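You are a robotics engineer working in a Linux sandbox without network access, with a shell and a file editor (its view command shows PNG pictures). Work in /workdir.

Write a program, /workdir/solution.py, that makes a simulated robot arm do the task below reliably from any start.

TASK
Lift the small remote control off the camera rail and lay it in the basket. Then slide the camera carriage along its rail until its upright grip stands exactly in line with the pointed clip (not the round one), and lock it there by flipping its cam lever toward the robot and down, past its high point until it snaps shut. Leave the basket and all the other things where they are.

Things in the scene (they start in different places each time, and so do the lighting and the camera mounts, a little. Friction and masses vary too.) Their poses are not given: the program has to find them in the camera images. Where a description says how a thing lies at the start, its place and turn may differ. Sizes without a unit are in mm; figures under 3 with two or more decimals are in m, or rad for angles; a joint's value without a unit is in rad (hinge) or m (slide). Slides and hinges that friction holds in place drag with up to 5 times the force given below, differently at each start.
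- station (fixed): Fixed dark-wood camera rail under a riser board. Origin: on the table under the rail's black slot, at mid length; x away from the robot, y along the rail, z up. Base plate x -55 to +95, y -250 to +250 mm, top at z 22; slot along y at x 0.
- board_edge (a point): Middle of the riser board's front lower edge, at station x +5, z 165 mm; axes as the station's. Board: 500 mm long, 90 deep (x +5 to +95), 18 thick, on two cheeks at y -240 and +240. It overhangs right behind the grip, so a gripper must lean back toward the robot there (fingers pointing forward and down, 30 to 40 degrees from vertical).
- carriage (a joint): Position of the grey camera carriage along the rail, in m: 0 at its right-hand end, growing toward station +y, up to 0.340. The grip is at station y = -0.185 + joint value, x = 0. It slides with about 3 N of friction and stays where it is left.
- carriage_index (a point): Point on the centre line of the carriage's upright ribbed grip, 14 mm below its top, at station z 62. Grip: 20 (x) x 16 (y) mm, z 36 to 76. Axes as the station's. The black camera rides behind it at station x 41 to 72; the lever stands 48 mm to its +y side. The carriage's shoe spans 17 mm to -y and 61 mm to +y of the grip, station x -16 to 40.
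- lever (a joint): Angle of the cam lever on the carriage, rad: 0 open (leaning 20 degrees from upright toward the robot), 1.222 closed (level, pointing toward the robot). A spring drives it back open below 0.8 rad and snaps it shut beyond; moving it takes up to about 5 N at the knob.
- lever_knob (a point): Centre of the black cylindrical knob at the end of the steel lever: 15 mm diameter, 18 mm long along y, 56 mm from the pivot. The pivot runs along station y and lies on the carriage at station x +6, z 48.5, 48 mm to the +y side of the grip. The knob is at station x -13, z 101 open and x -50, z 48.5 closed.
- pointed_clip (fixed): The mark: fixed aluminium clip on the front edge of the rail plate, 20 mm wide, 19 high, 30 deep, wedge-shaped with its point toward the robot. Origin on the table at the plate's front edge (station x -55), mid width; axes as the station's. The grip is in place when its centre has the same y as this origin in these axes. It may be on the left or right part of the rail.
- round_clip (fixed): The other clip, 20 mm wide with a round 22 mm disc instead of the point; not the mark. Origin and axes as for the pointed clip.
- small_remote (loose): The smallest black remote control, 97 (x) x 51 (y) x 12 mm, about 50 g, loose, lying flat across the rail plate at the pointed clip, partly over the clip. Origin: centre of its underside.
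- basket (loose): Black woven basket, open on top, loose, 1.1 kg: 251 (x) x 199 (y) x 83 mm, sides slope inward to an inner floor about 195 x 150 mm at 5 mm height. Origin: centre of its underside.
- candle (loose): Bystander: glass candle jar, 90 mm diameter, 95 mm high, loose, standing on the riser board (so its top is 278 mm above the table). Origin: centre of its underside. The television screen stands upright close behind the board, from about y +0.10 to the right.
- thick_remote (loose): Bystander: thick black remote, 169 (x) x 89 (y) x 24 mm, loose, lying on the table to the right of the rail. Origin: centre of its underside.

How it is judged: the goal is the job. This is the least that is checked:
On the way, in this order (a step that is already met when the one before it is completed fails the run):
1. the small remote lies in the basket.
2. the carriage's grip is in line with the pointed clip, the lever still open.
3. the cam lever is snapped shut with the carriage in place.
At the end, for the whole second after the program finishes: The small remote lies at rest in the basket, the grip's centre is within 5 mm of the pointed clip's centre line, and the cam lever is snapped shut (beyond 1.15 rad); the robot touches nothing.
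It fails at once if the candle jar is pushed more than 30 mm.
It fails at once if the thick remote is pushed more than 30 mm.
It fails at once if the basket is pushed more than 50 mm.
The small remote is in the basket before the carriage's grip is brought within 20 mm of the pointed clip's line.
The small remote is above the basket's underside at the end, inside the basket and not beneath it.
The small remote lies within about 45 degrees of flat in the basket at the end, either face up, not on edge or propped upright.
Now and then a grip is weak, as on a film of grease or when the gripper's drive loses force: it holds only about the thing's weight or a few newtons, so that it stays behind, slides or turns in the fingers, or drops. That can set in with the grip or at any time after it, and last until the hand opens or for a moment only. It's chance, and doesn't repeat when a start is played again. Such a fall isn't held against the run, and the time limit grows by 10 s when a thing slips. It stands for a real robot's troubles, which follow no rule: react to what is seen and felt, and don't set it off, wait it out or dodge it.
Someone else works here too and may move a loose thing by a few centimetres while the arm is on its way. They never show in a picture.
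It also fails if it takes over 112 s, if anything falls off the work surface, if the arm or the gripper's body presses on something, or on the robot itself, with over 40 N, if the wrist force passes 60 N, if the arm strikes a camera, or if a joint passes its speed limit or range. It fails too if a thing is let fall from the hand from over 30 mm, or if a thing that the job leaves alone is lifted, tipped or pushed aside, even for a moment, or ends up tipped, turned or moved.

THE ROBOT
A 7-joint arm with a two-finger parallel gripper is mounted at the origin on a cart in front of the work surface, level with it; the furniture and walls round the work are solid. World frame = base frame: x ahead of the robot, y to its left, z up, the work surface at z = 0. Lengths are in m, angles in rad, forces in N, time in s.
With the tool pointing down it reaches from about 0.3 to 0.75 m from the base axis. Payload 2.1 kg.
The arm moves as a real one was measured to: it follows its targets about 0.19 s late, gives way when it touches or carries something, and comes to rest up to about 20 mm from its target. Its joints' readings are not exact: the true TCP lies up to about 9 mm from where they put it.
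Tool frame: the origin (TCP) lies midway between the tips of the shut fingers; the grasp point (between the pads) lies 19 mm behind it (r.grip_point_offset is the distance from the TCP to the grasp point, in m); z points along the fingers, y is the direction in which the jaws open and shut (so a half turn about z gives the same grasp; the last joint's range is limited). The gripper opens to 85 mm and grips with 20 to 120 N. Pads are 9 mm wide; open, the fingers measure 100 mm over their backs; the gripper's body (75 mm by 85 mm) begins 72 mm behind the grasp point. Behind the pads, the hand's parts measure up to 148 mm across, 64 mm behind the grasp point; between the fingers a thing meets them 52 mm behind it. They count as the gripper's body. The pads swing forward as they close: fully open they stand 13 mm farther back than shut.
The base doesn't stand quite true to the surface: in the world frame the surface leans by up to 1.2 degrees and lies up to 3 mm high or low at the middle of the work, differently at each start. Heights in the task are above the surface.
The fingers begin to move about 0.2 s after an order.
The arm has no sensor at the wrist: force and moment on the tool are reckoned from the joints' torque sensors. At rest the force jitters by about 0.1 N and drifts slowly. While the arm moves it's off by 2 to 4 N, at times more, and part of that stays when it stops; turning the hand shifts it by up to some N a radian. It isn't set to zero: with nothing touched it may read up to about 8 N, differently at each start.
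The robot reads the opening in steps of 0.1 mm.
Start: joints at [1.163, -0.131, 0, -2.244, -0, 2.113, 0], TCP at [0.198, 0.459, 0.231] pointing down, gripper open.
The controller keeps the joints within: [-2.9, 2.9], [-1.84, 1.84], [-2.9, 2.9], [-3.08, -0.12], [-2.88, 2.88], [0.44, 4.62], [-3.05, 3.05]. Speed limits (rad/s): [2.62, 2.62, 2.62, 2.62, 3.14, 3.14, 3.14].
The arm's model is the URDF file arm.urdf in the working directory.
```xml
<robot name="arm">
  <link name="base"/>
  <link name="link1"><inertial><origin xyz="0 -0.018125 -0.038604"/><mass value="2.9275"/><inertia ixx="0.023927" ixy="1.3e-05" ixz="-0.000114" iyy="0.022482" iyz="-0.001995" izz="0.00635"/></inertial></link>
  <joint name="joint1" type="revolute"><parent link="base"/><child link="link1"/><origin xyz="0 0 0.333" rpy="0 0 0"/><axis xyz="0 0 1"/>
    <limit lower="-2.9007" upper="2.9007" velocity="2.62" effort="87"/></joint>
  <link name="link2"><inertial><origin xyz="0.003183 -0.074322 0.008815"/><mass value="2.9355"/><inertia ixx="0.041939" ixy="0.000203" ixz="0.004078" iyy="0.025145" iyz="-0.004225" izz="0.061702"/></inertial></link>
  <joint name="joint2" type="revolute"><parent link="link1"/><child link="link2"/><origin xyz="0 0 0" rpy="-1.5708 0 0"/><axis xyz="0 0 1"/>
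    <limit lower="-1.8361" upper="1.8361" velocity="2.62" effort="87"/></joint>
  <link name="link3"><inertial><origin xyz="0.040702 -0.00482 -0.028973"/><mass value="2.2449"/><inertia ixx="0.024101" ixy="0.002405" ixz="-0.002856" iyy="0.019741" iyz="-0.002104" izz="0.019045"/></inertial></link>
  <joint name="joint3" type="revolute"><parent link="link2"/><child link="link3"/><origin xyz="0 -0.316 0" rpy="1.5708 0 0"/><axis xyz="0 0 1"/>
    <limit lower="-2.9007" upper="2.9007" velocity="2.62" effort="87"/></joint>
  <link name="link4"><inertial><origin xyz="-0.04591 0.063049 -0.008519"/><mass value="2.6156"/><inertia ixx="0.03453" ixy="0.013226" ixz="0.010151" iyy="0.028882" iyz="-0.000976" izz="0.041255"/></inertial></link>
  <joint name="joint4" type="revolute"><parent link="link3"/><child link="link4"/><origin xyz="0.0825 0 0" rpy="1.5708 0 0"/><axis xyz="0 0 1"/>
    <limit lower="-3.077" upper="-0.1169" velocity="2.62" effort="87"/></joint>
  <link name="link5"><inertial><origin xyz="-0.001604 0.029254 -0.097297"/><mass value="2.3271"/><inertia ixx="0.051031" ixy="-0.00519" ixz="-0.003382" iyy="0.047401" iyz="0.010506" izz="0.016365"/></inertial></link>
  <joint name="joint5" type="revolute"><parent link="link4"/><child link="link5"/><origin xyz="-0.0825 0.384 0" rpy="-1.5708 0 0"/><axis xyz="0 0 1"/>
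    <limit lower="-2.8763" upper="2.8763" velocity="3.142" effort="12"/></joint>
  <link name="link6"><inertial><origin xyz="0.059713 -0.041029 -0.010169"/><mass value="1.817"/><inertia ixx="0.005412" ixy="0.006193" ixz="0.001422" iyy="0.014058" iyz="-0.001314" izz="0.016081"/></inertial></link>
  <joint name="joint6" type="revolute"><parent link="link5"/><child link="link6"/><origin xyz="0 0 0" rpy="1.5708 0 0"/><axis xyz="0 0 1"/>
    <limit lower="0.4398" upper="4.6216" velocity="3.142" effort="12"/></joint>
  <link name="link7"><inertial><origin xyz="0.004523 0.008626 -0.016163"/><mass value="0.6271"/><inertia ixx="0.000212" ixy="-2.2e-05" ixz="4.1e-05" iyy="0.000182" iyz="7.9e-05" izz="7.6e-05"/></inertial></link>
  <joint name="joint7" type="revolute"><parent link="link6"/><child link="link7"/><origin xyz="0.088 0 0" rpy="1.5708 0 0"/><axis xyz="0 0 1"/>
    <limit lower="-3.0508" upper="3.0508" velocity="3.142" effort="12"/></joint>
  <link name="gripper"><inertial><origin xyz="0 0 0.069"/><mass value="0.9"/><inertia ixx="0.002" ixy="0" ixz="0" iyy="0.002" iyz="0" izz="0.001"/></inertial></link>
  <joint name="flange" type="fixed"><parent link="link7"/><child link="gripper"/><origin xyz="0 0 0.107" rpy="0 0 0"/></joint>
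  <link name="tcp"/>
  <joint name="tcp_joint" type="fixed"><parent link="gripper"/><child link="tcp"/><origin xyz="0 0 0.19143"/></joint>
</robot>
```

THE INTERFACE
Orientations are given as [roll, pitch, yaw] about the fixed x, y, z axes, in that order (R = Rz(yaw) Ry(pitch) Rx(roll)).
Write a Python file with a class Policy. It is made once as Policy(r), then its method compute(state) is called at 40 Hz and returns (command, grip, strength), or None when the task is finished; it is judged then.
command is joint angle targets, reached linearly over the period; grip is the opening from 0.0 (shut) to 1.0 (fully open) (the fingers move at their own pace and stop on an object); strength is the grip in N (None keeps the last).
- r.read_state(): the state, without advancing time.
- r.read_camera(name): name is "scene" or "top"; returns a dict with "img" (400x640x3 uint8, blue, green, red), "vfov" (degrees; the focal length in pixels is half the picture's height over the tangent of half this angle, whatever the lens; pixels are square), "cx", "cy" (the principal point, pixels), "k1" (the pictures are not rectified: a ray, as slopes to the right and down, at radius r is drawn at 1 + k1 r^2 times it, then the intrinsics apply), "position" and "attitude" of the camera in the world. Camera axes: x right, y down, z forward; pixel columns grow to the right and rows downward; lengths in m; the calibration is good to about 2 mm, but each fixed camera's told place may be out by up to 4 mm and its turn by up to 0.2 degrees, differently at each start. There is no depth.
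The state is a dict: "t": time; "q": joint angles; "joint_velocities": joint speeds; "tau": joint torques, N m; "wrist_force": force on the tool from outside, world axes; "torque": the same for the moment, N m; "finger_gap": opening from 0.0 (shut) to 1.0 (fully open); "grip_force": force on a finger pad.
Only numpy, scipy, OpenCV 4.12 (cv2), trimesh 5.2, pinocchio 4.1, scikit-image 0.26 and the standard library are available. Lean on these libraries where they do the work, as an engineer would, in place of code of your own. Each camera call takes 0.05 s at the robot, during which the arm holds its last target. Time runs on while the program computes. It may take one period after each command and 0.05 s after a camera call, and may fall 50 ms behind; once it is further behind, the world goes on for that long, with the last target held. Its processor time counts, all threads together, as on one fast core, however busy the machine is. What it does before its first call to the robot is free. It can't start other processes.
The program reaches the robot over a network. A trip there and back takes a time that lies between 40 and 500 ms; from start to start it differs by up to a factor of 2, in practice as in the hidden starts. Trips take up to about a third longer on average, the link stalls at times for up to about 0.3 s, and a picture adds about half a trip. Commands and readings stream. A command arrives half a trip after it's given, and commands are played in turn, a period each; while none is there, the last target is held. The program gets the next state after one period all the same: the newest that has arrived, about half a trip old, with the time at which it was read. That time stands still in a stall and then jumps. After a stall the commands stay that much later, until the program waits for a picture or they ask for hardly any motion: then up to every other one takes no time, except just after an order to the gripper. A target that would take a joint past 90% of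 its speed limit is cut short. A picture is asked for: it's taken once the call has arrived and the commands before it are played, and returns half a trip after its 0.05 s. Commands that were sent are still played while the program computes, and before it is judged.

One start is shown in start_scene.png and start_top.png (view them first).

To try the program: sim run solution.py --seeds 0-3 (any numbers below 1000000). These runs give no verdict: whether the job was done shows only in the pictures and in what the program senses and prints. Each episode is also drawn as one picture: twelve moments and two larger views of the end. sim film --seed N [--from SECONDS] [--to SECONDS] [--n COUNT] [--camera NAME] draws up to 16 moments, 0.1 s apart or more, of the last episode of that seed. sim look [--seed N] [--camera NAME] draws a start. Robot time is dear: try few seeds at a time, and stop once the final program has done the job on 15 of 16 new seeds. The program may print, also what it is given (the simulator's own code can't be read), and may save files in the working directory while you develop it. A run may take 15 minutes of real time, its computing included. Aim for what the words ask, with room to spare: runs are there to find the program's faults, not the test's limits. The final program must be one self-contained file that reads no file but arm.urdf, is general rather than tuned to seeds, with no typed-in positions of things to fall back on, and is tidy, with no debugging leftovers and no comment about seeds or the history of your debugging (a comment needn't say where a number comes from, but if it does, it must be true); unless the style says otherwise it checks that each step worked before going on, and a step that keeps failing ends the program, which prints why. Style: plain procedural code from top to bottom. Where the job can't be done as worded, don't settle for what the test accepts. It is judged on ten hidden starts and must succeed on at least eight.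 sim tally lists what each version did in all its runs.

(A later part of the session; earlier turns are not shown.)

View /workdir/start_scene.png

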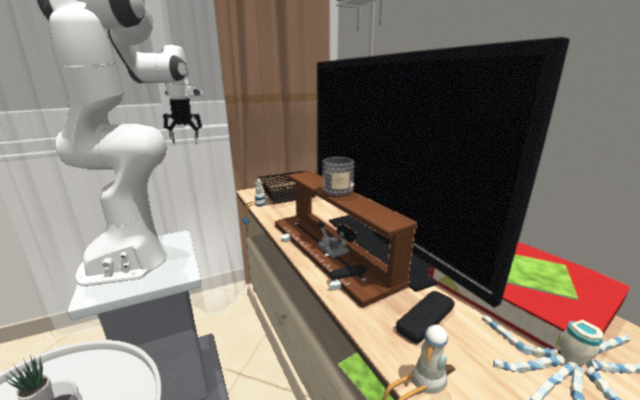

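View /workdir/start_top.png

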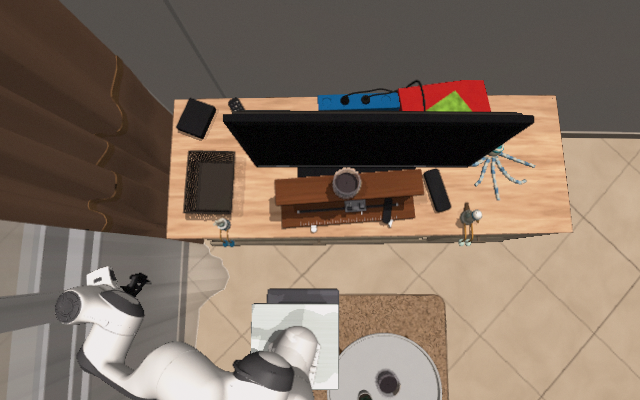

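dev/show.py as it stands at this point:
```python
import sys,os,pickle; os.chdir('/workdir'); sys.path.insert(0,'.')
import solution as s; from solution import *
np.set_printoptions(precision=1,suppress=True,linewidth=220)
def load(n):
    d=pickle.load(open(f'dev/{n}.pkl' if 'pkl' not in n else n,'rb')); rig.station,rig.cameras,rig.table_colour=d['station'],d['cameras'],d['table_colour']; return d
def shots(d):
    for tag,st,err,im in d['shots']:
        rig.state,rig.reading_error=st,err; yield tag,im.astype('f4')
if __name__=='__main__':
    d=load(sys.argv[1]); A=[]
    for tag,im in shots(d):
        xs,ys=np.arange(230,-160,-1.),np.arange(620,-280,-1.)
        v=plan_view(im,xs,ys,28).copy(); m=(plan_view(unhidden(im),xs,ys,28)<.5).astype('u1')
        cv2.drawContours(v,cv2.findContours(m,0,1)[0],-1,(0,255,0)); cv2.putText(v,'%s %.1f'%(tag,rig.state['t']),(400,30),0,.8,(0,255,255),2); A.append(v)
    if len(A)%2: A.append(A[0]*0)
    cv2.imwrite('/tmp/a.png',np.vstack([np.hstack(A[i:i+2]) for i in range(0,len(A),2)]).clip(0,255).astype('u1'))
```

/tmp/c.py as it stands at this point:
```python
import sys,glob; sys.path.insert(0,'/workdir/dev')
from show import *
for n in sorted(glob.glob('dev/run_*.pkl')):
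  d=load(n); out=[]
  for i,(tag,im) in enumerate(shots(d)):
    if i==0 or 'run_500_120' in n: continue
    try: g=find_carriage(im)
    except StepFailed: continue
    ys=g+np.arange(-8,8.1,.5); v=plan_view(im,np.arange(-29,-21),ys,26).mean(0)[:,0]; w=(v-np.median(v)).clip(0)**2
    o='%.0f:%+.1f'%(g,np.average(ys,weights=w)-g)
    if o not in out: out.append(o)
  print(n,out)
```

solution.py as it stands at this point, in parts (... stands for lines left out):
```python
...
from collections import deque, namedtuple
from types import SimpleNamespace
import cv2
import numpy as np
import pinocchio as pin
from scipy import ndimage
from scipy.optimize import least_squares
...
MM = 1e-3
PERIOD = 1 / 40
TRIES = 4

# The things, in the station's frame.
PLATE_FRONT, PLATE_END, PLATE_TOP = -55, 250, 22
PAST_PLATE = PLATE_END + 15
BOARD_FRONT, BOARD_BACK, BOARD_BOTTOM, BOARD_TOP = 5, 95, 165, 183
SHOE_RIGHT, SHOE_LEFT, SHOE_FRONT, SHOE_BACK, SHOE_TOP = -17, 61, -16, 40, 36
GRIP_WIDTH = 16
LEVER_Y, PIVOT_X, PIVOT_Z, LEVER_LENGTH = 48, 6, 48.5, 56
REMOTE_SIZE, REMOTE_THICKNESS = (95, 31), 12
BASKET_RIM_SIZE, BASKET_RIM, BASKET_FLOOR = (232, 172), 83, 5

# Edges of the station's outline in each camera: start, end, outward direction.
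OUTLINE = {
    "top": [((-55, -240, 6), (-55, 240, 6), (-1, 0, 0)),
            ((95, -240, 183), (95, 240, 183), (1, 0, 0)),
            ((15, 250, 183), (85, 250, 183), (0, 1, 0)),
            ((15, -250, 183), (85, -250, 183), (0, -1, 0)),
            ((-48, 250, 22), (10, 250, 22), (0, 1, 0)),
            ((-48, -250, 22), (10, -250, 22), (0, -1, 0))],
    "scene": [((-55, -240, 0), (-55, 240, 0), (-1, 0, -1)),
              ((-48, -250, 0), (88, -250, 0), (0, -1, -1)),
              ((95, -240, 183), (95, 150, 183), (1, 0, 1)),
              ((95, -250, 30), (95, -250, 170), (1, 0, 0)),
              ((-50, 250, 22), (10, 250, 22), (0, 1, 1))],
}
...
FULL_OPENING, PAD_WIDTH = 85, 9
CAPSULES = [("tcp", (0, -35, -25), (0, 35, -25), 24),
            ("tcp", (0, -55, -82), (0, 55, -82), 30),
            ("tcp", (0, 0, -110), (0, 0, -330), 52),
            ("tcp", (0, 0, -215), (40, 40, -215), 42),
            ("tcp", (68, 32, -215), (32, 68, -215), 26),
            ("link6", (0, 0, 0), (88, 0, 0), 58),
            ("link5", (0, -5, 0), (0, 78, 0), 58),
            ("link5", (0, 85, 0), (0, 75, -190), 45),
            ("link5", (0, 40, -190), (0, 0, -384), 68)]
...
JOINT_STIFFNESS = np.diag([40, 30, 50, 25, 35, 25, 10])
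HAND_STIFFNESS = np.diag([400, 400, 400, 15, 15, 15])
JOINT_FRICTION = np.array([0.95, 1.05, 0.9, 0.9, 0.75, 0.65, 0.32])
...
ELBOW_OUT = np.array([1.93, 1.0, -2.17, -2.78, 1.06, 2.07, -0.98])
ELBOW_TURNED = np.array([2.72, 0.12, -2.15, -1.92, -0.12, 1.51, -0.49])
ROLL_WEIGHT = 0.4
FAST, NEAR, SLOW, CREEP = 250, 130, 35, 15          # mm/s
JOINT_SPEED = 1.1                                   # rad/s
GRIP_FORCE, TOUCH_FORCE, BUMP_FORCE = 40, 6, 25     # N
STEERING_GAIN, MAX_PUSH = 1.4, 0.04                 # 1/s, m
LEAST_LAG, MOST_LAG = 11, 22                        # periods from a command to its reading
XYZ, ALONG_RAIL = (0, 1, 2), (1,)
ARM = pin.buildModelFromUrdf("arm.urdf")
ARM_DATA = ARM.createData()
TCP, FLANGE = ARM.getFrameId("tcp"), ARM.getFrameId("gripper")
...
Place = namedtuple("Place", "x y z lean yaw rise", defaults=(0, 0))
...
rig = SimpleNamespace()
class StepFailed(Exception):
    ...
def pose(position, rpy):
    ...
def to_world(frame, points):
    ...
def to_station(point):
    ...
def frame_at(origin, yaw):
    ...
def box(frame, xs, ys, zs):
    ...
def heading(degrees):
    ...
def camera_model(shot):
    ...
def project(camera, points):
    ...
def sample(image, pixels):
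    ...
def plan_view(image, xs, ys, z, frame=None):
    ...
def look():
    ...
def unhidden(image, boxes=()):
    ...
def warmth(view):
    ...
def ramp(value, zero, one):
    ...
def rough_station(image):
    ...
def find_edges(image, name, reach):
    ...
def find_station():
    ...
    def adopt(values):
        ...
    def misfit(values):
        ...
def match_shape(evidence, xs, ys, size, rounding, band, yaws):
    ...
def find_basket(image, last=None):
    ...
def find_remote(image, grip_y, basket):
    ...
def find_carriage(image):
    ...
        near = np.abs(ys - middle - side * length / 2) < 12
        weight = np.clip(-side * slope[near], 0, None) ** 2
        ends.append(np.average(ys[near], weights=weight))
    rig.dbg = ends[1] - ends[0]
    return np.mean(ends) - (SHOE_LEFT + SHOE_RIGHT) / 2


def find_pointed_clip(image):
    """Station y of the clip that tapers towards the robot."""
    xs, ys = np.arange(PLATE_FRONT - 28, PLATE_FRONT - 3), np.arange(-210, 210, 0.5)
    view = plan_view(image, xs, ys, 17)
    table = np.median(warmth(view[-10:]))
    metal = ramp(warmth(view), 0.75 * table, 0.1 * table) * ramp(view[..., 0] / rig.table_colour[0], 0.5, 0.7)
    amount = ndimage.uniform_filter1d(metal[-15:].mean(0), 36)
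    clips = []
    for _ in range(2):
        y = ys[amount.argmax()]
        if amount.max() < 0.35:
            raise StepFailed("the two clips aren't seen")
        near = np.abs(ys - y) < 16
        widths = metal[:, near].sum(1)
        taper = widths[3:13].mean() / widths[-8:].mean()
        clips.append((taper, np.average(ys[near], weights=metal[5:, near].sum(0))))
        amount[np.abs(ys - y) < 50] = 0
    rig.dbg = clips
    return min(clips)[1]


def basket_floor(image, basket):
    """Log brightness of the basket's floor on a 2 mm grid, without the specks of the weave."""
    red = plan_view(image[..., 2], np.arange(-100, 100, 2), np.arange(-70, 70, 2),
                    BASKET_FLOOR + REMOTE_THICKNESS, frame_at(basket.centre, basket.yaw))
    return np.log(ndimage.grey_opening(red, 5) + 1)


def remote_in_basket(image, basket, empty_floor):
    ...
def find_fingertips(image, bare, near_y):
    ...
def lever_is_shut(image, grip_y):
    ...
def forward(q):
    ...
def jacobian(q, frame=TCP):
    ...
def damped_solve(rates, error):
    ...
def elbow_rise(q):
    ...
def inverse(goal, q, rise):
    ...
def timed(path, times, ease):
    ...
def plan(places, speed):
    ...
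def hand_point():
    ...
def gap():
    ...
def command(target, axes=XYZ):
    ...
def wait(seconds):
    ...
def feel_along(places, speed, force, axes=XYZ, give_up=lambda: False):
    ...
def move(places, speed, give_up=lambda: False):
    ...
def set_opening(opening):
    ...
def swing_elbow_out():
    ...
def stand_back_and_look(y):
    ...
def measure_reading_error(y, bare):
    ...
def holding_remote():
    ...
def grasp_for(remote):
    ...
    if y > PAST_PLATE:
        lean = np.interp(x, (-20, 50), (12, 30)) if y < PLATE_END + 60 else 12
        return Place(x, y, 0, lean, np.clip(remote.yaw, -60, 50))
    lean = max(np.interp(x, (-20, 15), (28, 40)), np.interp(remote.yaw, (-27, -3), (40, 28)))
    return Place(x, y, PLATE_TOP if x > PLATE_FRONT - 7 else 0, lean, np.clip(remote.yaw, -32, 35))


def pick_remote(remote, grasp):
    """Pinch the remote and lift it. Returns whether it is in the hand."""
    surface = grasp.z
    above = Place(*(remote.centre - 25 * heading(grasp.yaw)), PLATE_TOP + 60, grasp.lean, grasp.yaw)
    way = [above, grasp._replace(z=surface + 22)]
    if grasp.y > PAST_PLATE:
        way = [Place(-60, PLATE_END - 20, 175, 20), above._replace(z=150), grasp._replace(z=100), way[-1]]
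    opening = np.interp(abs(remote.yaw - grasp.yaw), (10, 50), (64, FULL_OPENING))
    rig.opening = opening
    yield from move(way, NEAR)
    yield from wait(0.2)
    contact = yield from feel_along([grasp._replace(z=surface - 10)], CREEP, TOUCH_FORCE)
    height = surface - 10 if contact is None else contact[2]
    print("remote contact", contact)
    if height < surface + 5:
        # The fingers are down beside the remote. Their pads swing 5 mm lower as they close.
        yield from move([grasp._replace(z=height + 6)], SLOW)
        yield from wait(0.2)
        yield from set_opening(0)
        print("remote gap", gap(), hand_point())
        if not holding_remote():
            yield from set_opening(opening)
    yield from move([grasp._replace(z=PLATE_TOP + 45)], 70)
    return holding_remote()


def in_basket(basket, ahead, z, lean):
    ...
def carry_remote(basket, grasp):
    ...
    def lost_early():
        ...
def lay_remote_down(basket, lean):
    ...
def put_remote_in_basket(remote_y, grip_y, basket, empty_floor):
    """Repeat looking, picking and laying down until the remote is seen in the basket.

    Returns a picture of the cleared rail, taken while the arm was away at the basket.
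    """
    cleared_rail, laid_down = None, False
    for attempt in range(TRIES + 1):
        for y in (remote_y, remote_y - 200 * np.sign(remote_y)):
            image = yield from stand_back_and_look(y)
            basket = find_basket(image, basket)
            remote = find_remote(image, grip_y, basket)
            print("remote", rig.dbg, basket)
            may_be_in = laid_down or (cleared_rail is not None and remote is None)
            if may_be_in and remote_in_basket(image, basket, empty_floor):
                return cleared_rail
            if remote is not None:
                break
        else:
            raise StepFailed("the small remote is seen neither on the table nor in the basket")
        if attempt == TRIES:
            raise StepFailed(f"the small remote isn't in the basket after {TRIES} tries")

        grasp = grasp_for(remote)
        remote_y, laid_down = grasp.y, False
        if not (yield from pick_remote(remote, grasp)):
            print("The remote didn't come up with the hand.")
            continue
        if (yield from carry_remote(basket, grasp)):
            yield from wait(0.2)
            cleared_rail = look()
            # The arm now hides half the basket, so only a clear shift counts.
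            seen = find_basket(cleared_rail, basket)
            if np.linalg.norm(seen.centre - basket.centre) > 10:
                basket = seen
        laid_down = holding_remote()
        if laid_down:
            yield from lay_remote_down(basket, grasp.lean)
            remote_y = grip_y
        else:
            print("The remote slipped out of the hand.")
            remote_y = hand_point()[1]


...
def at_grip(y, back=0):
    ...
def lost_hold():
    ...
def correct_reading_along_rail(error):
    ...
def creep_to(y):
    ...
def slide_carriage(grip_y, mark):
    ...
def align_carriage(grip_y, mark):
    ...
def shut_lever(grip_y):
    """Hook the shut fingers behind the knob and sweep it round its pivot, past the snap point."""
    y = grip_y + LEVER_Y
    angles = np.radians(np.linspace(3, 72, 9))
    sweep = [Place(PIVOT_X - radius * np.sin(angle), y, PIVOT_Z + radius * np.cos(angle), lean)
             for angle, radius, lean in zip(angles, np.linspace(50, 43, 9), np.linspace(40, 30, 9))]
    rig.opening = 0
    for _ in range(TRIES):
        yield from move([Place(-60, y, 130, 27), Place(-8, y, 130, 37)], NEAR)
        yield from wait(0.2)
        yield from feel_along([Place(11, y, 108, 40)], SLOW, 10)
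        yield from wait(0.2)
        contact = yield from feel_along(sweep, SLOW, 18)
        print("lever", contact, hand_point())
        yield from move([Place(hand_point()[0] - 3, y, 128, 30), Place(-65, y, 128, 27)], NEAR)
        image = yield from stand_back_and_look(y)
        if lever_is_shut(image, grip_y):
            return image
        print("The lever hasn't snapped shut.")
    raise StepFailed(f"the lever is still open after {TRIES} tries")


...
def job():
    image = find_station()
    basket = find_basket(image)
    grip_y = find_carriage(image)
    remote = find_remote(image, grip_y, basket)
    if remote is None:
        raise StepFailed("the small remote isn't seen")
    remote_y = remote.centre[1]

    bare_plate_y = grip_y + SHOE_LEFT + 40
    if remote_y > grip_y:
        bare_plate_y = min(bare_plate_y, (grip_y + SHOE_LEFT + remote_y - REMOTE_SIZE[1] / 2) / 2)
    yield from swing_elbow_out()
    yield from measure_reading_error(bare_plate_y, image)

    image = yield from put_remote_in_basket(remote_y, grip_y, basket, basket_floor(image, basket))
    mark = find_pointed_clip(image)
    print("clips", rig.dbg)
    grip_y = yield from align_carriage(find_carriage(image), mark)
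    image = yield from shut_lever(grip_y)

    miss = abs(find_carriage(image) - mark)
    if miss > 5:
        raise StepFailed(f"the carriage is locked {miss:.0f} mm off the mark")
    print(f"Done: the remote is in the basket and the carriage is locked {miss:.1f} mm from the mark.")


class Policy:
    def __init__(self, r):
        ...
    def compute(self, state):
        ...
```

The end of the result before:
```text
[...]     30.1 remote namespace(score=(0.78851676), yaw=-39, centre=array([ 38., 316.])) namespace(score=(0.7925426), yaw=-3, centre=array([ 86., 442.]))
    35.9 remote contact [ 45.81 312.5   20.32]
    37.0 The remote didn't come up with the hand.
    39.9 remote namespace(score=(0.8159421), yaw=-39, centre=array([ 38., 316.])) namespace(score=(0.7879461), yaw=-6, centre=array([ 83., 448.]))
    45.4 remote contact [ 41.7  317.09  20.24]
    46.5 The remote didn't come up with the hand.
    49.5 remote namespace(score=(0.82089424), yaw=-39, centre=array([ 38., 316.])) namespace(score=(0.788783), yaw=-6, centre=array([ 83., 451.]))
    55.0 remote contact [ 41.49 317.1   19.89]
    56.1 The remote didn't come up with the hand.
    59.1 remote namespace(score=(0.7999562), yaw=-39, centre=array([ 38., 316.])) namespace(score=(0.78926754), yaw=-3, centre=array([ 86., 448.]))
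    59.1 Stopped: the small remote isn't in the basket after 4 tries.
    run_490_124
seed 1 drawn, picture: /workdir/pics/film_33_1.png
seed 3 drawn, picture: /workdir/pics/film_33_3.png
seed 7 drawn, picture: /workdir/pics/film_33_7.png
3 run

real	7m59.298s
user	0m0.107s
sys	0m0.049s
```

```bash
cd /workdir; python3 - <<'E'
import re
s=open('solution.py').read()
def rep(a,b,n=1):
    global s
    assert s.count(a)>=1,a
    s=s.replace(a,b)
a=s.index('def find_pointed_clip'); b=s.index('def basket_floor')
s=s[:a]+'''def find_pointed_clip(image, remote_y):
    """Station y of the clip at which the remote lay, checked to be the one that tapers."""
    xs, ys = np.arange(PLATE_FRONT - 25, PLATE_FRONT - 3), np.arange(-220, 220, 0.5)
    view = plan_view(image, xs, ys, CLIP_TOP - 2)
    table = np.median(warmth(view[-10:]))
    metal = ramp(warmth(view), 0.75 * table, 0.1 * table)
    metal *= ramp(view[..., 0] / rig.table_colour[0], 0.5, 0.7)
    metal = ndimage.white_tophat(metal, (1, 80))
    amount = ndimage.uniform_filter1d(metal[-12:].mean(0), 36)
    clips = []
    for _ in range(2):
        if amount.max() < 0.35:
            raise StepFailed("the two clips aren't seen")
        distance = np.abs(ys - ys[amount.argmax()])
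        near = metal * (distance < 16)
        clips.append(SimpleNamespace(y=np.average(ys, weights=near[4:].sum(0)),
                                     bluntness=near[:10].mean() / near[-8:].mean()))
        amount[distance < 50] = 0
    pointed, other = sorted(clips, key=lambda clip: abs(clip.y - remote_y))
    if pointed.bluntness > other.bluntness + 0.2:
        raise StepFailed("the clip at the remote's place isn't the pointed one")
    return pointed.y


'''+s[b:]
rep("find_pointed_clip(image)\n","find_pointed_clip(image, remote_y)\n")
rep("GRIP_WIDTH = 16","GRIP_WIDTH, CLIP_TOP = 16, 19")
rep('''def pick_remote(''','''def fouls_basket(grasp, basket):
    """Whether the open hand's linkage would meet the basket's rim at this grasp."""
    middle = np.array(grasp[:2]) - 75 * np.sin(np.radians(grasp.lean)) * heading(grasp.yaw)
    linkage = middle + np.outer(np.linspace(-60, 60, 7), heading(grasp.yaw + 90))
    local = (linkage - basket.centre) @ np.c_[heading(basket.yaw), heading(basket.yaw + 90)]
    return (np.abs(local) < np.array(BASKET_RIM_SIZE) / 2 + 12).all(1).any()


def pick_remote(''')
rep('''        remote_y, laid_down = grasp.y, False
''','''        if fouls_basket(grasp, basket):
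            raise StepFailed("the remote lies too close to the basket for the hand to take it")
        remote_y, laid_down = grasp.y, False
''')
s=re.sub(r'\n *print\("(in basket|reading error|remote contact|remote gap|tip over|basket contact|remote|grip|before creep|slid|carriage|lever|clips)",.*','',s)
s=re.sub(r'\n *rig\.dbg = .*','',s)
rep("        contact = yield from feel_along(sweep, SLOW, 18)","        yield from feel_along(sweep, SLOW, 18)")
open('solution.py','w').write(s)
E
cat > /tmp/c.py <<'E'
import sys,glob; sys.path.insert(0,'/workdir/dev')
from show import *
for n in sorted(glob.glob('dev/run_*.pkl')):
  d=load(n); out=[]
  for i,(tag,im) in enumerate(shots(d)):
    if i and hand_point()[1]>350:
      for y in(-150,130):
        try: out.append('%.1f'%find_pointed_clip(im,y))
        except StepFailed as e: out.append(str(e)[-12:])
  print(n,out,[p[-75:] for p in d['prints'] if 'clips' in p][:0])
E
python3 /tmp/c.py; awk 'length>100' solution.py; cat solution.py
```

```text
dev/run_478_183.pkl [' pointed one', '134.0', ' pointed one', '134.1'] []
dev/run_484_107.pkl [' pointed one', '126.1'] []
dev/run_488_147.pkl ['-176.6', ' pointed one'] []
dev/run_488_84.pkl ['-178.5', ' pointed one'] []
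dev/run_490_124.pkl ['-165.9', ' pointed one'] []
dev/run_490_149.pkl ['-161.4', ' pointed one'] []
dev/run_497_139.pkl [' pointed one', '125.9'] []
dev/run_500_120.pkl ['-152.3', ' pointed one', '-152.3', ' pointed one'] []
dev/run_504_137.pkl ['-163.4', ' pointed one'] []
    board = box(rig.station, (BOARD_FRONT, BOARD_BACK), (-PLATE_END, PLATE_END), (BOARD_BOTTOM, BOARD_TOP))
        cv2.fillConvexPoly(mask, cv2.convexHull(project(camera, corners).round().astype(np.int32)), 0)
            rig.cameras[name] = dict(told[name], pose=told[name]["pose"] @ pose(change[:3], change[3:]))
            ((project(rig.cameras[name], to_world(rig.station, points)) - seen) * normal).sum(1) / 0.4
        scores = cv2.filter2D(evidence.astype(np.float32), -1, kernel, borderType=cv2.BORDER_CONSTANT)
        goal = rig.station @ pose(np.array(place[:3]) * MM, np.radians([180, -place.lean, place.yaw]))
    lead = np.linalg.solve(JOINT_STIFFNESS + rates.T @ HAND_STIFFNESS @ rates, JOINT_FRICTION * rig.drag)
    yield from move([Place(-70, y, 120, 22), Place(-50, y, 75, 27), Place(x, y, PLATE_TOP + 22, lean)], NEAR)
        way = [Place(-60, PLATE_END - 20, 175, 20), above._replace(z=150), grasp._replace(z=100), way[-1]]
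    contact = yield from feel_along([in_basket(basket, ahead, BASKET_FLOOR - 15, lean)], CREEP, TOUCH_FORCE)
    """Take a small difference (mm) between where the grip is seen and felt as an error of reading."""
    """Push harder and harder along the rail until friction gives and the hand is about to reach y."""
    raise StepFailed(f"the grip is still {abs(grip_y - mark):.0f} mm off the mark after {TRIES} tries")
    print(f"Done: the remote is in the basket and the carriage is locked {miss:.1f} mm from the mark.")
"""Put the small remote in the basket, slide the camera carriage to the pointed clip, lock it.

The job is a generator: each `yield` is one command to the robot. Places are given in the
station's frame, in mm and degrees; world poses and joint angles are in m and rad.
"""
from collections import deque, namedtuple
from types import SimpleNamespace

import cv2
import numpy as np
import pinocchio as pin
from scipy import ndimage
from scipy.optimize import least_squares

cv2.setNumThreads(1)

MM = 1e-3
PERIOD = 1 / 40
TRIES = 4

# The things, in the station's frame.
PLATE_FRONT, PLATE_END, PLATE_TOP = -55, 250, 22
PAST_PLATE = PLATE_END + 15
BOARD_FRONT, BOARD_BACK, BOARD_BOTTOM, BOARD_TOP = 5, 95, 165, 183
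SHOE_RIGHT, SHOE_LEFT, SHOE_FRONT, SHOE_BACK, SHOE_TOP = -17, 61, -16, 40, 36
GRIP_WIDTH, CLIP_TOP = 16, 19
LEVER_Y, PIVOT_X, PIVOT_Z, LEVER_LENGTH = 48, 6, 48.5, 56
REMOTE_SIZE, REMOTE_THICKNESS = (95, 31), 12
BASKET_RIM_SIZE, BASKET_RIM, BASKET_FLOOR = (232, 172), 83, 5

# Edges of the station's outline in each camera: start, end, outward direction.
OUTLINE = {
    "top": [((-55, -240, 6), (-55, 240, 6), (-1, 0, 0)),
            ((95, -240, 183), (95, 240, 183), (1, 0, 0)),
            ((15, 250, 183), (85, 250, 183), (0, 1, 0)),
            ((15, -250, 183), (85, -250, 183), (0, -1, 0)),
            ((-48, 250, 22), (10, 250, 22), (0, 1, 0)),
            ((-48, -250, 22), (10, -250, 22), (0, -1, 0))],
    "scene": [((-55, -240, 0), (-55, 240, 0), (-1, 0, -1)),
              ((-48, -250, 0), (88, -250, 0), (0, -1, -1)),
              ((95, -240, 183), (95, 150, 183), (1, 0, 1)),
              ((95, -250, 30), (95, -250, 170), (1, 0, 0)),
              ((-50, 250, 22), (10, 250, 22), (0, 1, 1))],
}

# The robot. Capsules (link, end, end, radius) cover what can get in the top camera's way.
FULL_OPENING, PAD_WIDTH = 85, 9
CAPSULES = [("tcp", (0, -35, -25), (0, 35, -25), 24),
            ("tcp", (0, -55, -82), (0, 55, -82), 30),
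            ("tcp", (0, 0, -110), (0, 0, -330), 52),
            ("tcp", (0, 0, -215), (40, 40, -215), 42),
            ("tcp", (68, 32, -215), (32, 68, -215), 26),
            ("link6", (0, 0, 0), (88, 0, 0), 58),
            ("link5", (0, -5, 0), (0, 78, 0), 58),
            ("link5", (0, 85, 0), (0, 75, -190), 45),
            ("link5", (0, 40, -190), (0, 0, -384), 68)]

# The arm's servo as a rough model: joint and hand stiffness, and the joints' friction (N m).
JOINT_STIFFNESS = np.diag([40, 30, 50, 25, 35, 25, 10])
HAND_STIFFNESS = np.diag([400, 400, 400, 15, 15, 15])
JOINT_FRICTION = np.array([0.95, 1.05, 0.9, 0.9, 0.75, 0.65, 0.32])

# The working posture, with the elbow out to the left, and a posture on the way there.
ELBOW_OUT = np.array([1.93, 1.0, -2.17, -2.78, 1.06, 2.07, -0.98])
ELBOW_TURNED = np.array([2.72, 0.12, -2.15, -1.92, -0.12, 1.51, -0.49])
ROLL_WEIGHT = 0.4

FAST, NEAR, SLOW, CREEP = 250, 130, 35, 15          # mm/s
JOINT_SPEED = 1.1                                   # rad/s
GRIP_FORCE, TOUCH_FORCE, BUMP_FORCE = 40, 6, 25     # N
STEERING_GAIN, MAX_PUSH = 1.4, 0.04                 # 1/s, m
LEAST_LAG, MOST_LAG = 11, 22                        # periods from a command to its reading
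XYZ, ALONG_RAIL = (0, 1, 2), (1,)

ARM = pin.buildModelFromUrdf("arm.urdf")
ARM_DATA = ARM.createData()
TCP, FLANGE = ARM.getFrameId("tcp"), ARM.getFrameId("gripper")

# A place for the TCP. The jaws are level; the fingers point down and, by `lean`, towards `yaw`.
Place = namedtuple("Place", "x y z lean yaw rise", defaults=(0, 0))

# What is known about the robot, the cameras and the station; filled in by Policy and find_station.
rig = SimpleNamespace()


class StepFailed(Exception):
    """A step can't be done; the message says why."""


# ---------------------------------------------------------------- geometry

def pose(position, rpy):
    frame = np.eye(4)
    frame[:3, :3] = pin.rpy.rpyToMatrix(np.asarray(rpy, float))
    frame[:3, 3] = position
    return frame


def to_world(frame, points):
    """Points given in mm in a frame, as world points in m."""
    return np.asarray(points) * MM @ frame[:3, :3].T + frame[:3, 3]


def to_station(point):
    return (point - rig.station[:3, 3]) @ rig.station[:3, :3] / MM


def frame_at(origin, yaw):
    """A frame on the table, from its station x, y and heading."""
    return rig.station @ pose(np.r_[origin, 0] * MM, (0, 0, np.radians(yaw)))


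def box(frame, xs, ys, zs):
    """The corners, in the world, of a box with these ranges in the frame."""
    return to_world(frame, np.stack(np.meshgrid(xs, ys, zs), -1).reshape(-1, 3))


def heading(degrees):
    return np.array([np.cos(np.radians(degrees)), np.sin(np.radians(degrees))])


# ---------------------------------------------------------------- pictures

def camera_model(shot):
    return dict(pose=pose(shot["position"], shot["attitude"]), k1=shot["k1"],
                focal=len(shot["img"]) / 2 / np.tan(np.radians(shot["vfov"]) / 2),
                centre=np.array([shot["cx"], shot["cy"]]))


def project(camera, points):
    local = (points - camera["pose"][:3, 3]) @ camera["pose"][:3, :3]
    slope = local[..., :2] / local[..., 2:]
    slope = slope * (1 + camera["k1"] * (slope ** 2).sum(-1, keepdims=True))
    return slope * camera["focal"] + camera["centre"]


def sample(image, pixels):
    pixels = pixels.astype(np.float32)
    return cv2.remap(image, pixels[..., 0], pixels[..., 1], cv2.INTER_LINEAR,
                     borderMode=cv2.BORDER_REPLICATE)


def plan_view(image, xs, ys, z, frame=None):
    """The top picture redrawn on a level grid of a frame (the station's): rows x, columns y."""
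    grid = np.stack(np.broadcast_arrays(xs[:, None], ys[None], float(z)), -1)
    points = to_world(rig.station if frame is None else frame, grid)
    return sample(image, project(rig.cameras["top"], points))


def look():
    return rig.robot.read_camera("top")["img"].astype(np.float32)


def unhidden(image, boxes=()):
    """1 where the top picture isn't covered by the arm, the board or the given boxes."""
    camera = rig.cameras["top"]
    mask = np.ones(image.shape[:2], np.float32)
    board = box(rig.station, (BOARD_FRONT, BOARD_BACK), (-PLATE_END, PLATE_END), (BOARD_BOTTOM, BOARD_TOP))
    for corners in (board, *boxes):
        cv2.fillConvexPoly(mask, cv2.convexHull(project(camera, corners).round().astype(np.int32)), 0)
    forward(rig.state["q"])
    for link, *ends, radius in CAPSULES:
        ends = to_world(ARM_DATA.oMf[ARM.getFrameId(link)].homogeneous, ends) + rig.reading_error
        distance = camera["pose"][2, 3] - ends[:, 2].max()
        cv2.line(mask, *project(camera, ends).round().astype(int).tolist(), 0,
                 round(2 * radius * MM * camera["focal"] / distance))
    return mask


def warmth(view):
    """0 for grey or black, about 0.25 for the table and 0.5 for the rail's wood, lit or shaded."""
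    return (view[..., 2] - view[..., 0]) / (view[..., 2] + view[..., 0] + 1)


def ramp(value, zero, one):
    return np.clip((value - zero) / (one - zero), 0, 1)


# ---------------------------------------------------------------- finding the station

def rough_station(image):
    """Pose (position, roll, pitch, yaw) of the patch of red wood that has the station's size."""
    xs, ys = np.arange(300, 800, 3), np.arange(-650, 500, 3)
    view = cv2.blur(plan_view(image, xs, ys, BOARD_TOP), (3, 3))
    red = view[..., 2]
    rig.table_colour = np.median(view[red >= np.percentile(red, 75)], axis=0)
    wood = (red > 1.2 * rig.table_colour[2] / rig.table_colour[1] * view[..., 1]) & (red > 45)
    wood = cv2.morphologyEx(wood.astype(np.uint8), cv2.MORPH_OPEN, np.ones((3, 3)))
    wood = cv2.morphologyEx(wood, cv2.MORPH_CLOSE, np.ones((1, 41)))
    for outline in cv2.findContours(wood, cv2.RETR_EXTERNAL, cv2.CHAIN_APPROX_NONE)[0]:
        points = np.c_[xs[outline[:, 0, 1]], ys[outline[:, 0, 0]]].astype(np.float32)
        centre, size, angle = cv2.minAreaRect(points)
        if abs(max(size) - 2 * PLATE_END) < 40 and 100 < min(size) < 220:
            yaw = (angle + 45) % 90 - 45
            origin = centre + (min(size) / 2 - BOARD_BACK) * heading(yaw)
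            return np.r_[origin * MM, 0, 0, 0, np.radians(yaw)]
    raise StepFailed("the rail isn't seen")


def find_edges(image, name, reach):
    """Points of the station's outline, their normals in the picture, and where the wood ends."""
    redness = image[..., 2] - rig.table_colour[2] / rig.table_colour[1] * image[..., 1]
    steps = np.arange(-reach, reach + 0.01, 0.25)
    found = []
    for start, end, outward in OUTLINE[name]:
        points = np.linspace(start, end, max(4, int(np.linalg.norm(np.subtract(end, start)) / 20)))
        pixels = project(rig.cameras[name], to_world(rig.station, points))
        outside = project(rig.cameras[name], to_world(rig.station, points + outward))
        along = np.gradient(pixels, axis=0)
        along /= np.linalg.norm(along, axis=1, keepdims=True)
        normal = along[:, ::-1] * [1, -1]
        normal *= np.sign((normal * (outside - pixels)).sum(1, keepdims=True))
        across = pixels[:, None] + steps[:, None] * normal[:, None]
        profile = np.mean([sample(redness, across + k * along[:, None]) for k in range(-2, 3)], 0)
        fall = -ndimage.gaussian_filter1d(profile, 3, axis=1, order=1, mode="nearest")
        weight = np.clip(fall - fall.max(1, keepdims=True) / 2, 0, None)
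        shift = (weight * steps).sum(1) / (weight.sum(1) + 1e-9)
        clear = (fall.max(1) > 0.7) & (np.abs(steps[fall.argmax(1)]) < reach - 0.6)
        found.append(np.c_[points, normal, pixels + shift[:, None] * normal][clear])
    return np.hsplit(np.vstack(found), [3, 5])


def find_station():
    """Fit the station's pose, and small corrections of the cameras' poses, to its outline."""
    shots = {name: rig.robot.read_camera(name) for name in OUTLINE}
    images = {name: shot["img"].astype(np.float32) for name, shot in shots.items()}
    told = {name: camera_model(shot) for name, shot in shots.items()}
    rig.cameras, rig.station = dict(told), np.eye(4)
    guess = np.r_[rough_station(images["top"]), np.zeros(12)]
    spread = np.r_[1, 1, 0.003, 0.012, 0.012, 1, np.full(12, 0.002)]

    def adopt(values):
        rig.station = pose(values[:3], values[3:6])
        for name, change in zip(told, values[6:].reshape(2, 6)):
            rig.cameras[name] = dict(told[name], pose=told[name]["pose"] @ pose(change[:3], change[3:]))

    def misfit(values):
        adopt(values)
        gaps = np.concatenate([
            ((project(rig.cameras[name], to_world(rig.station, points)) - seen) * normal).sum(1) / 0.4
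            for name, (points, normal, seen) in edges.items()])
        return np.r_[gaps / (1 + gaps ** 2) ** 0.25, (values - guess) / spread]

    values = guess
    for reach in (7, 4, 3):
        adopt(values)
        edges = {name: find_edges(images[name], name, reach) for name in OUTLINE}
        fit = least_squares(misfit, values, x_scale=0.01, max_nfev=8)
        values = fit.x
    adopt(values)
    if (np.abs(fit.fun[:-len(values)]) < 1.5).sum() < 60:
        raise StepFailed("the rail's outline doesn't fit the pictures")
    return images["top"]


# ---------------------------------------------------------------- finding the things

def match_shape(evidence, xs, ys, size, rounding, band, yaws):
    """Best place for a rounded rectangle: evidence +1 just inside its outline, -1 just outside.

    The score is 1 for a perfect match; hidden parts (evidence 0) count neither way.
    """
    step = xs[1] - xs[0]
    half = int((np.hypot(*size) / 2 + band) / step)
    u, v = np.mgrid[-half:half + 1, -half:half + 1] * step
    best = SimpleNamespace(score=-1)
    for yaw in yaws:
        cos, sin = heading(yaw)
        over = np.abs([u * cos + v * sin, v * cos - u * sin]).T - np.array(size) / 2 + rounding
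        distance = (np.linalg.norm(over.clip(0), axis=-1) + over.max(-1).clip(None, 0) - rounding).T
        inner = np.clip(-distance / step, 0, 1) * (distance > -band)
        outer = np.clip(distance / step, 0, 1) * (distance < band)
        kernel = (inner / inner.sum() - outer / outer.sum()) / 2
        scores = cv2.filter2D(evidence.astype(np.float32), -1, kernel, borderType=cv2.BORDER_CONSTANT)
        row, column = np.unravel_index(scores.argmax(), scores.shape)
        if scores[row, column] > best.score:
            best = SimpleNamespace(score=scores[row, column], yaw=yaw,
                                   centre=np.array([xs[row], ys[column]], float))
    return best


def find_basket(image, last=None):
    """The basket's rim, anywhere on the table or close to where it last stood."""
    xs, ys, yaws = np.arange(-110, 340, 4), np.arange(-750, 750, 4), range(-45, 46, 3)
    if last is not None:
        xs, ys = last.centre[:, None] + np.arange(-210, 210, 3)
        yaws = range(last.yaw - 18, last.yaw + 19, 3)
    view = plan_view(image, xs, ys, BASKET_RIM)
    dark = ramp(view[..., 2] / rig.table_colour[2], 0.55, 0.35) * ramp(warmth(view), 0.33, 0.23)
< truncated lines 313-551 >
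...ield from feel_along(places, speed, BUMP_FORCE, give_up=give_up)
    if contact is not None:
        raise StepFailed(f"the hand bumped into something at station {contact.round()} mm")


def set_opening(opening):
    """Order the opening (mm) and wait until the fingers have moved and stopped."""
    before, rig.opening = gap(), opening
    gaps = deque(maxlen=8)
    for _ in range(round(2 / PERIOD)):
        yield from command(rig.q, axes=())
        if not rig.stalled:
            gaps.append(gap())
            if len(gaps) == gaps.maxlen and np.ptp(gaps) < 0.3 and abs(gap() - before) > 1:
                return


# ---------------------------------------------------------------- getting ready

def swing_elbow_out():
    """From the start to the working posture, with the hand high and in front of the table."""
    path = np.array([rig.q, ELBOW_TURNED, ELBOW_OUT])
    times = np.r_[0, np.abs(np.diff(path, axis=0)).max(1).cumsum()] / JOINT_SPEED
    for target in timed(path, times, ease=10):
        yield from command(target, axes=())


def stand_back_and_look(y):
    """Take a top picture with the arm drawn back and to the left of station y."""
    way = [Place(-105, min(y + np.interp(y, (-180, 150), (120, 60)), PLATE_END - 30), 100, 23, -20)]
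    if hand_point()[1] > PLATE_END:
        way = [Place(*hand_point()[:2], 175, 20, 15, elbow_rise(rig.q)),
               Place(-60, PLATE_END - 20, 185, 20)] + way
    yield from move(way, FAST)
    yield from wait(0.2)
    return look()


def measure_reading_error(y, bare):
    """Touch the plate with shut fingers and look at them, to learn where the hand really is."""
    x, lean = -16, 33
    rig.opening = 0
    yield from move([Place(-70, y, 120, 22), Place(-50, y, 75, 27), Place(x, y, PLATE_TOP + 22, lean)], NEAR)
    yield from wait(0.2)
    contact = yield from feel_along([Place(x, y, PLATE_TOP - 18, lean)], CREEP, TOUCH_FORCE)
    if contact is None:
        raise StepFailed("the fingers didn't meet the rail plate")
    yield from wait(0.6)
    read = hand_point()
    error = np.r_[find_fingertips(look(), bare, read[1]) - read[:2],
                  PLATE_TOP + PAD_WIDTH / 2 * np.sin(np.radians(lean)) - contact[2]]
    if np.linalg.norm(error) > 20:
        raise StepFailed("the fingers aren't where the joints put them")
    rig.reading_error = rig.station[:3, :3] @ error * MM
    yield from move([Place(x - 8, y, PLATE_TOP + 25, lean), Place(-65, y, 85, 25)], NEAR)


# ---------------------------------------------------------------- the remote

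def holding_remote():
    return rig.opening == 0 and 20 < gap() < 55


def grasp_for(remote):
    """The place on the surface at which the fingers straddle the remote's middle.

    At the rail, the further in the remote lies and the more it is turned to the right, the more
    the hand must lean to keep the wrist clear of the candle. Between rail and basket there is
    little room, and it stands as upright as the board's end allows.
    """
    x, y = remote.centre
    if y > PAST_PLATE:
        lean = np.interp(x, (-20, 50), (12, 30)) if y < PLATE_END + 60 else 12
        return Place(x, y, 0, lean, np.clip(remote.yaw, -60, 50))
    lean = max(np.interp(x, (-20, 15), (28, 40)), np.interp(remote.yaw, (-27, -3), (40, 28)))
    return Place(x, y, PLATE_TOP if x > PLATE_FRONT - 7 else 0, lean, np.clip(remote.yaw, -32, 35))


def fouls_basket(grasp, basket):
    """Whether the open hand's linkage would meet the basket's rim at this grasp."""
    middle = np.array(grasp[:2]) - 75 * np.sin(np.radians(grasp.lean)) * heading(grasp.yaw)
    linkage = middle + np.outer(np.linspace(-60, 60, 7), heading(grasp.yaw + 90))
    local = (linkage - basket.centre) @ np.c_[heading(basket.yaw), heading(basket.yaw + 90)]
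    return (np.abs(local) < np.array(BASKET_RIM_SIZE) / 2 + 12).all(1).any()


def pick_remote(remote, grasp):
    """Pinch the remote and lift it. Returns whether it is in the hand."""
    surface = grasp.z
    above = Place(*(remote.centre - 25 * heading(grasp.yaw)), PLATE_TOP + 60, grasp.lean, grasp.yaw)
    way = [above, grasp._replace(z=surface + 22)]
    if grasp.y > PAST_PLATE:
        way = [Place(-60, PLATE_END - 20, 175, 20), above._replace(z=150), grasp._replace(z=100), way[-1]]
    opening = np.interp(abs(remote.yaw - grasp.yaw), (10, 50), (64, FULL_OPENING))
    rig.opening = opening
    yield from move(way, NEAR)
    yield from wait(0.2)
    contact = yield from feel_along([grasp._replace(z=surface - 10)], CREEP, TOUCH_FORCE)
    height = surface - 10 if contact is None else contact[2]
    if height < surface + 5:
        # The fingers are down beside the remote. Their pads swing 5 mm lower as they close.
        yield from move([grasp._replace(z=height + 6)], SLOW)
        yield from wait(0.2)
        yield from set_opening(0)
        if not holding_remote():
            yield from set_opening(opening)
    yield from move([grasp._replace(z=PLATE_TOP + 45)], 70)
    return holding_remote()


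def in_basket(basket, ahead, z, lean):
    """A place by the basket's middle, the hand turned from the curtain as far as the rim allows."""
    yaw = np.clip(25, basket.yaw - 15, basket.yaw + 15)
    return Place(*(basket.centre + ahead * heading(yaw)), z, min(lean, 28), yaw, rise=1)


def carry_remote(basket, grasp):
    """Carry the remote level over the plate, between lever and board, to just above the basket.

    Stops and returns False if it is lost over the plate.
    """
    def lost_early():
        return not holding_remote() and hand_point()[1] < PLATE_END - 20

    lean = grasp.lean
    places = [grasp._replace(z=140)]
    if grasp.y <= PAST_PLATE:
        places = [Place(-25, grasp.y, 136, lean), Place(-28, PLATE_END + 40, 142, lean)]
    places += [in_basket(basket, 0, 175, lean), in_basket(basket, 0, 120, lean)]
    yield from move(places[:1], NEAR, lost_early)
    if not lost_early():
        yield from move(places[1:], 200, lost_early)
    return not lost_early()


def lay_remote_down(basket, lean):
    """Lower the remote until it rests on the basket's floor, let go and rise again."""
    ahead = 18
    yield from move([in_basket(basket, -5, 110, lean), in_basket(basket, -5, 72, lean)], NEAR)
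    contact = yield from feel_along([in_basket(basket, ahead, BASKET_FLOOR + 22, lean)], SLOW, 10)
    if contact is not None:
        # The remote has turned in the fingers and stands on its end: tip it over forwards.
        ahead = 35
        yield from feel_along([in_basket(basket, ahead, contact[2] - 12, lean)], SLOW, 15)
    contact = yield from feel_along([in_basket(basket, ahead, BASKET_FLOOR - 15, lean)], CREEP, TOUCH_FORCE)
    if contact is None:
        raise StepFailed("the basket's floor wasn't felt")
    yield from set_opening(max(gap(), REMOTE_SIZE[1]) + 14)
    yield from move([in_basket(basket, ahead - 4, 45, lean), in_basket(basket, 0, 120, lean)], 100)


def put_remote_in_basket(remote_y, grip_y, basket, empty_floor):
    """Repeat looking, picking and laying down until the remote is seen in the basket.

    Returns a picture of the cleared rail, taken while the arm was away at the basket.
    """
    cleared_rail, laid_down = None, False
    for attempt in range(TRIES + 1):
        for y in (remote_y, remote_y - 200 * np.sign(remote_y)):
            image = yield from stand_back_and_look(y)
            basket = find_basket(image, basket)
            remote = find_remote(image, grip_y, basket)
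            may_be_in = laid_down or (cleared_rail is not None and remote is None)
            if may_be_in and remote_in_basket(image, basket, empty_floor):
                return cleared_rail
            if remote is not None:
                break
        else:
            raise StepFailed("the small remote is seen neither on the table nor in the basket")
        if attempt == TRIES:
            raise StepFailed(f"the small remote isn't in the basket after {TRIES} tries")

        grasp = grasp_for(remote)
        if fouls_basket(grasp, basket):
            raise StepFailed("the remote lies too close to the basket for the hand to take it")
        remote_y, laid_down = grasp.y, False
        if not (yield from pick_remote(remote, grasp)):
            print("The remote didn't come up with the hand.")
            continue
        if (yield from carry_remote(basket, grasp)):
            yield from wait(0.2)
            cleared_rail = look()
            # The arm now hides half the basket, so only a clear shift counts.
            seen = find_basket(cleared_rail, basket)
            if np.linalg.norm(seen.centre - basket.centre) > 10:
                basket = seen
        laid_down = holding_remote()
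        if laid_down:
            yield from lay_remote_down(basket, grasp.lean)
            remote_y = grip_y
        else:
            print("The remote slipped out of the hand.")
            remote_y = hand_point()[1]


# ---------------------------------------------------------------- the carriage

def at_grip(y, back=0):
    """The place for holding the carriage's grip, or `back` mm behind that along the fingers."""
    lean = 34
    return Place(2 - back * np.sin(np.radians(lean)), y, 57 + back * np.cos(np.radians(lean)), lean)


def lost_hold():
    return abs(gap() - GRIP_WIDTH) > 4


def correct_reading_along_rail(error):
    """Take a small difference (mm) between where the grip is seen and felt as an error of reading."""
    if abs(error) < 8:
        rig.reading_error = rig.reading_error + rig.station[:3, 1] * error * MM


def creep_to(y):
    """Push harder and harder along the rail until friction gives and the hand is about to reach y."""
    side = np.sign(y - hand_point()[1])
    for _ in range(round(7 / PERIOD)):
        if side * (y - hand_point()[1]) < 1.1 or lost_hold():
            break
        if not rig.stalled:
            rig.push = rig.push + rig.station[:3, 1] * side * 5 * MM * PERIOD
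        yield from command(rig.q, axes=())
    yield from wait(0.3)


def slide_carriage(grip_y, mark):
    """Slide the carriage to the mark by its grip, and let go.

    Returns the station y at which the hand left it, or None if the hold wasn't sound.
    """
    left_at = None
    rig.opening = GRIP_WIDTH + 20
    yield from move([at_grip(grip_y, 80), at_grip(grip_y, 42)], NEAR)
    yield from wait(0.2)
    contact = yield from feel_along([at_grip(grip_y)], SLOW, 10)
    if contact is None:
        yield from set_opening(0)
    if not lost_hold():
        correct_reading_along_rail(grip_y - hand_point()[1])
        free_push = rig.push
        if abs(grip_y - mark) > 20:
            short_of_mark = mark + 15 * np.sign(grip_y - mark)
            contact = yield from feel_along([at_grip(short_of_mark)], 70, 32, ALONG_RAIL, lost_hold)
        if contact is None and not lost_hold():
            contact = yield from feel_along([at_grip(mark)], CREEP, 32, ALONG_RAIL, lost_hold)
        if contact is None:
            yield from creep_to(mark)
        # Take the load off the arm, or it would spring against the grip when the fingers open.
        for push in np.linspace(rig.push, free_push, 10):
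            rig.push, rig.drag = push, 0.7 * rig.drag
            yield from wait(PERIOD)
        yield from wait(0.5)
        left_at = None if lost_hold() else hand_point()[1]
    if rig.opening == 0:
        yield from set_opening(GRIP_WIDTH + 20)
    y = hand_point()[1]
    yield from move([at_grip(y, 35)], 70)
    yield from move([at_grip(y, 90)], NEAR)
    return left_at


def align_carriage(grip_y, mark):
    """Slide and look again until the grip is seen in line with the mark. Returns the grip's y."""
    for attempt in range(TRIES):
        left_at = yield from slide_carriage(grip_y, mark)
        grip_y = find_carriage((yield from stand_back_and_look(hand_point()[1] + 20)))
        if left_at is not None:
            correct_reading_along_rail(grip_y - left_at)
        if abs(grip_y - mark) < (2 if attempt < 2 else 3):
            return grip_y
    raise StepFailed(f"the grip is still {abs(grip_y - mark):.0f} mm off the mark after {TRIES} tries")


def shut_lever(grip_y):
    """Hook the shut fingers behind the knob and sweep it round its pivot, past the snap point."""
    y = grip_y + LEVER_Y
    angles = np.radians(np.linspace(3, 72, 9))
    sweep = [Place(PIVOT_X - radius * np.sin(angle), y, PIVOT_Z + radius * np.cos(angle), lean)
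             for angle, radius, lean in zip(angles, np.linspace(50, 43, 9), np.linspace(40, 30, 9))]
    rig.opening = 0
    for _ in range(TRIES):
        yield from move([Place(-60, y, 130, 27), Place(-8, y, 130, 37)], NEAR)
        yield from wait(0.2)
        yield from feel_along([Place(11, y, 108, 40)], SLOW, 10)
        yield from wait(0.2)
        yield from feel_along(sweep, SLOW, 18)
        yield from move([Place(hand_point()[0] - 3, y, 128, 30), Place(-65, y, 128, 27)], NEAR)
        image = yield from stand_back_and_look(y)
        if lever_is_shut(image, grip_y):
            return image
        print("The lever hasn't snapped shut.")
    raise StepFailed(f"the lever is still open after {TRIES} tries")


# ---------------------------------------------------------------- the job

def job():
    image = find_station()
    basket = find_basket(image)
    grip_y = find_carriage(image)
    remote = find_remote(image, grip_y, basket)
    if remote is None:
        raise StepFailed("the small remote isn't seen")
    remote_y = remote.centre[1]

    bare_plate_y = grip_y + SHOE_LEFT + 40
    if remote_y > grip_y:
        bare_plate_y = min(bare_plate_y, (grip_y + SHOE_LEFT + remote_y - REMOTE_SIZE[1] / 2) / 2)
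    yield from swing_elbow_out()
    yield from measure_reading_error(bare_plate_y, image)

    image = yield from put_remote_in_basket(remote_y, grip_y, basket, basket_floor(image, basket))
    mark = find_pointed_clip(image, remote_y)
    grip_y = yield from align_carriage(find_carriage(image), mark)
    image = yield from shut_lever(grip_y)

    miss = abs(find_carriage(image) - mark)
    if miss > 5:
        raise StepFailed(f"the carriage is locked {miss:.0f} mm off the mark")
    print(f"Done: the remote is in the basket and the carriage is locked {miss:.1f} mm from the mark.")


class Policy:
    def __init__(self, r):
        rig.robot, rig.state, rig.stalled = r, r.read_state(), False
        rig.q, rig.opening = np.array(rig.state["q"]), FULL_OPENING
        rig.drag, rig.push, rig.reading_error = np.zeros(7), np.zeros(3), np.zeros(3)
        rig.trail = deque([forward(rig.q)[:3, 3]] * MOST_LAG, maxlen=MOST_LAG)
        rig.forces = deque([rig.state["wrist_force"]], maxlen=3)
        self.steps = job()
        self.started = False

    def compute(self, state):
        try:
            order = self.steps.send(state if self.started else None)
        except StopIteration:
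            return None
        except StepFailed as reason:
            print(f"Stopped: {reason}.")
            return None
        self.started = True
        return order
```

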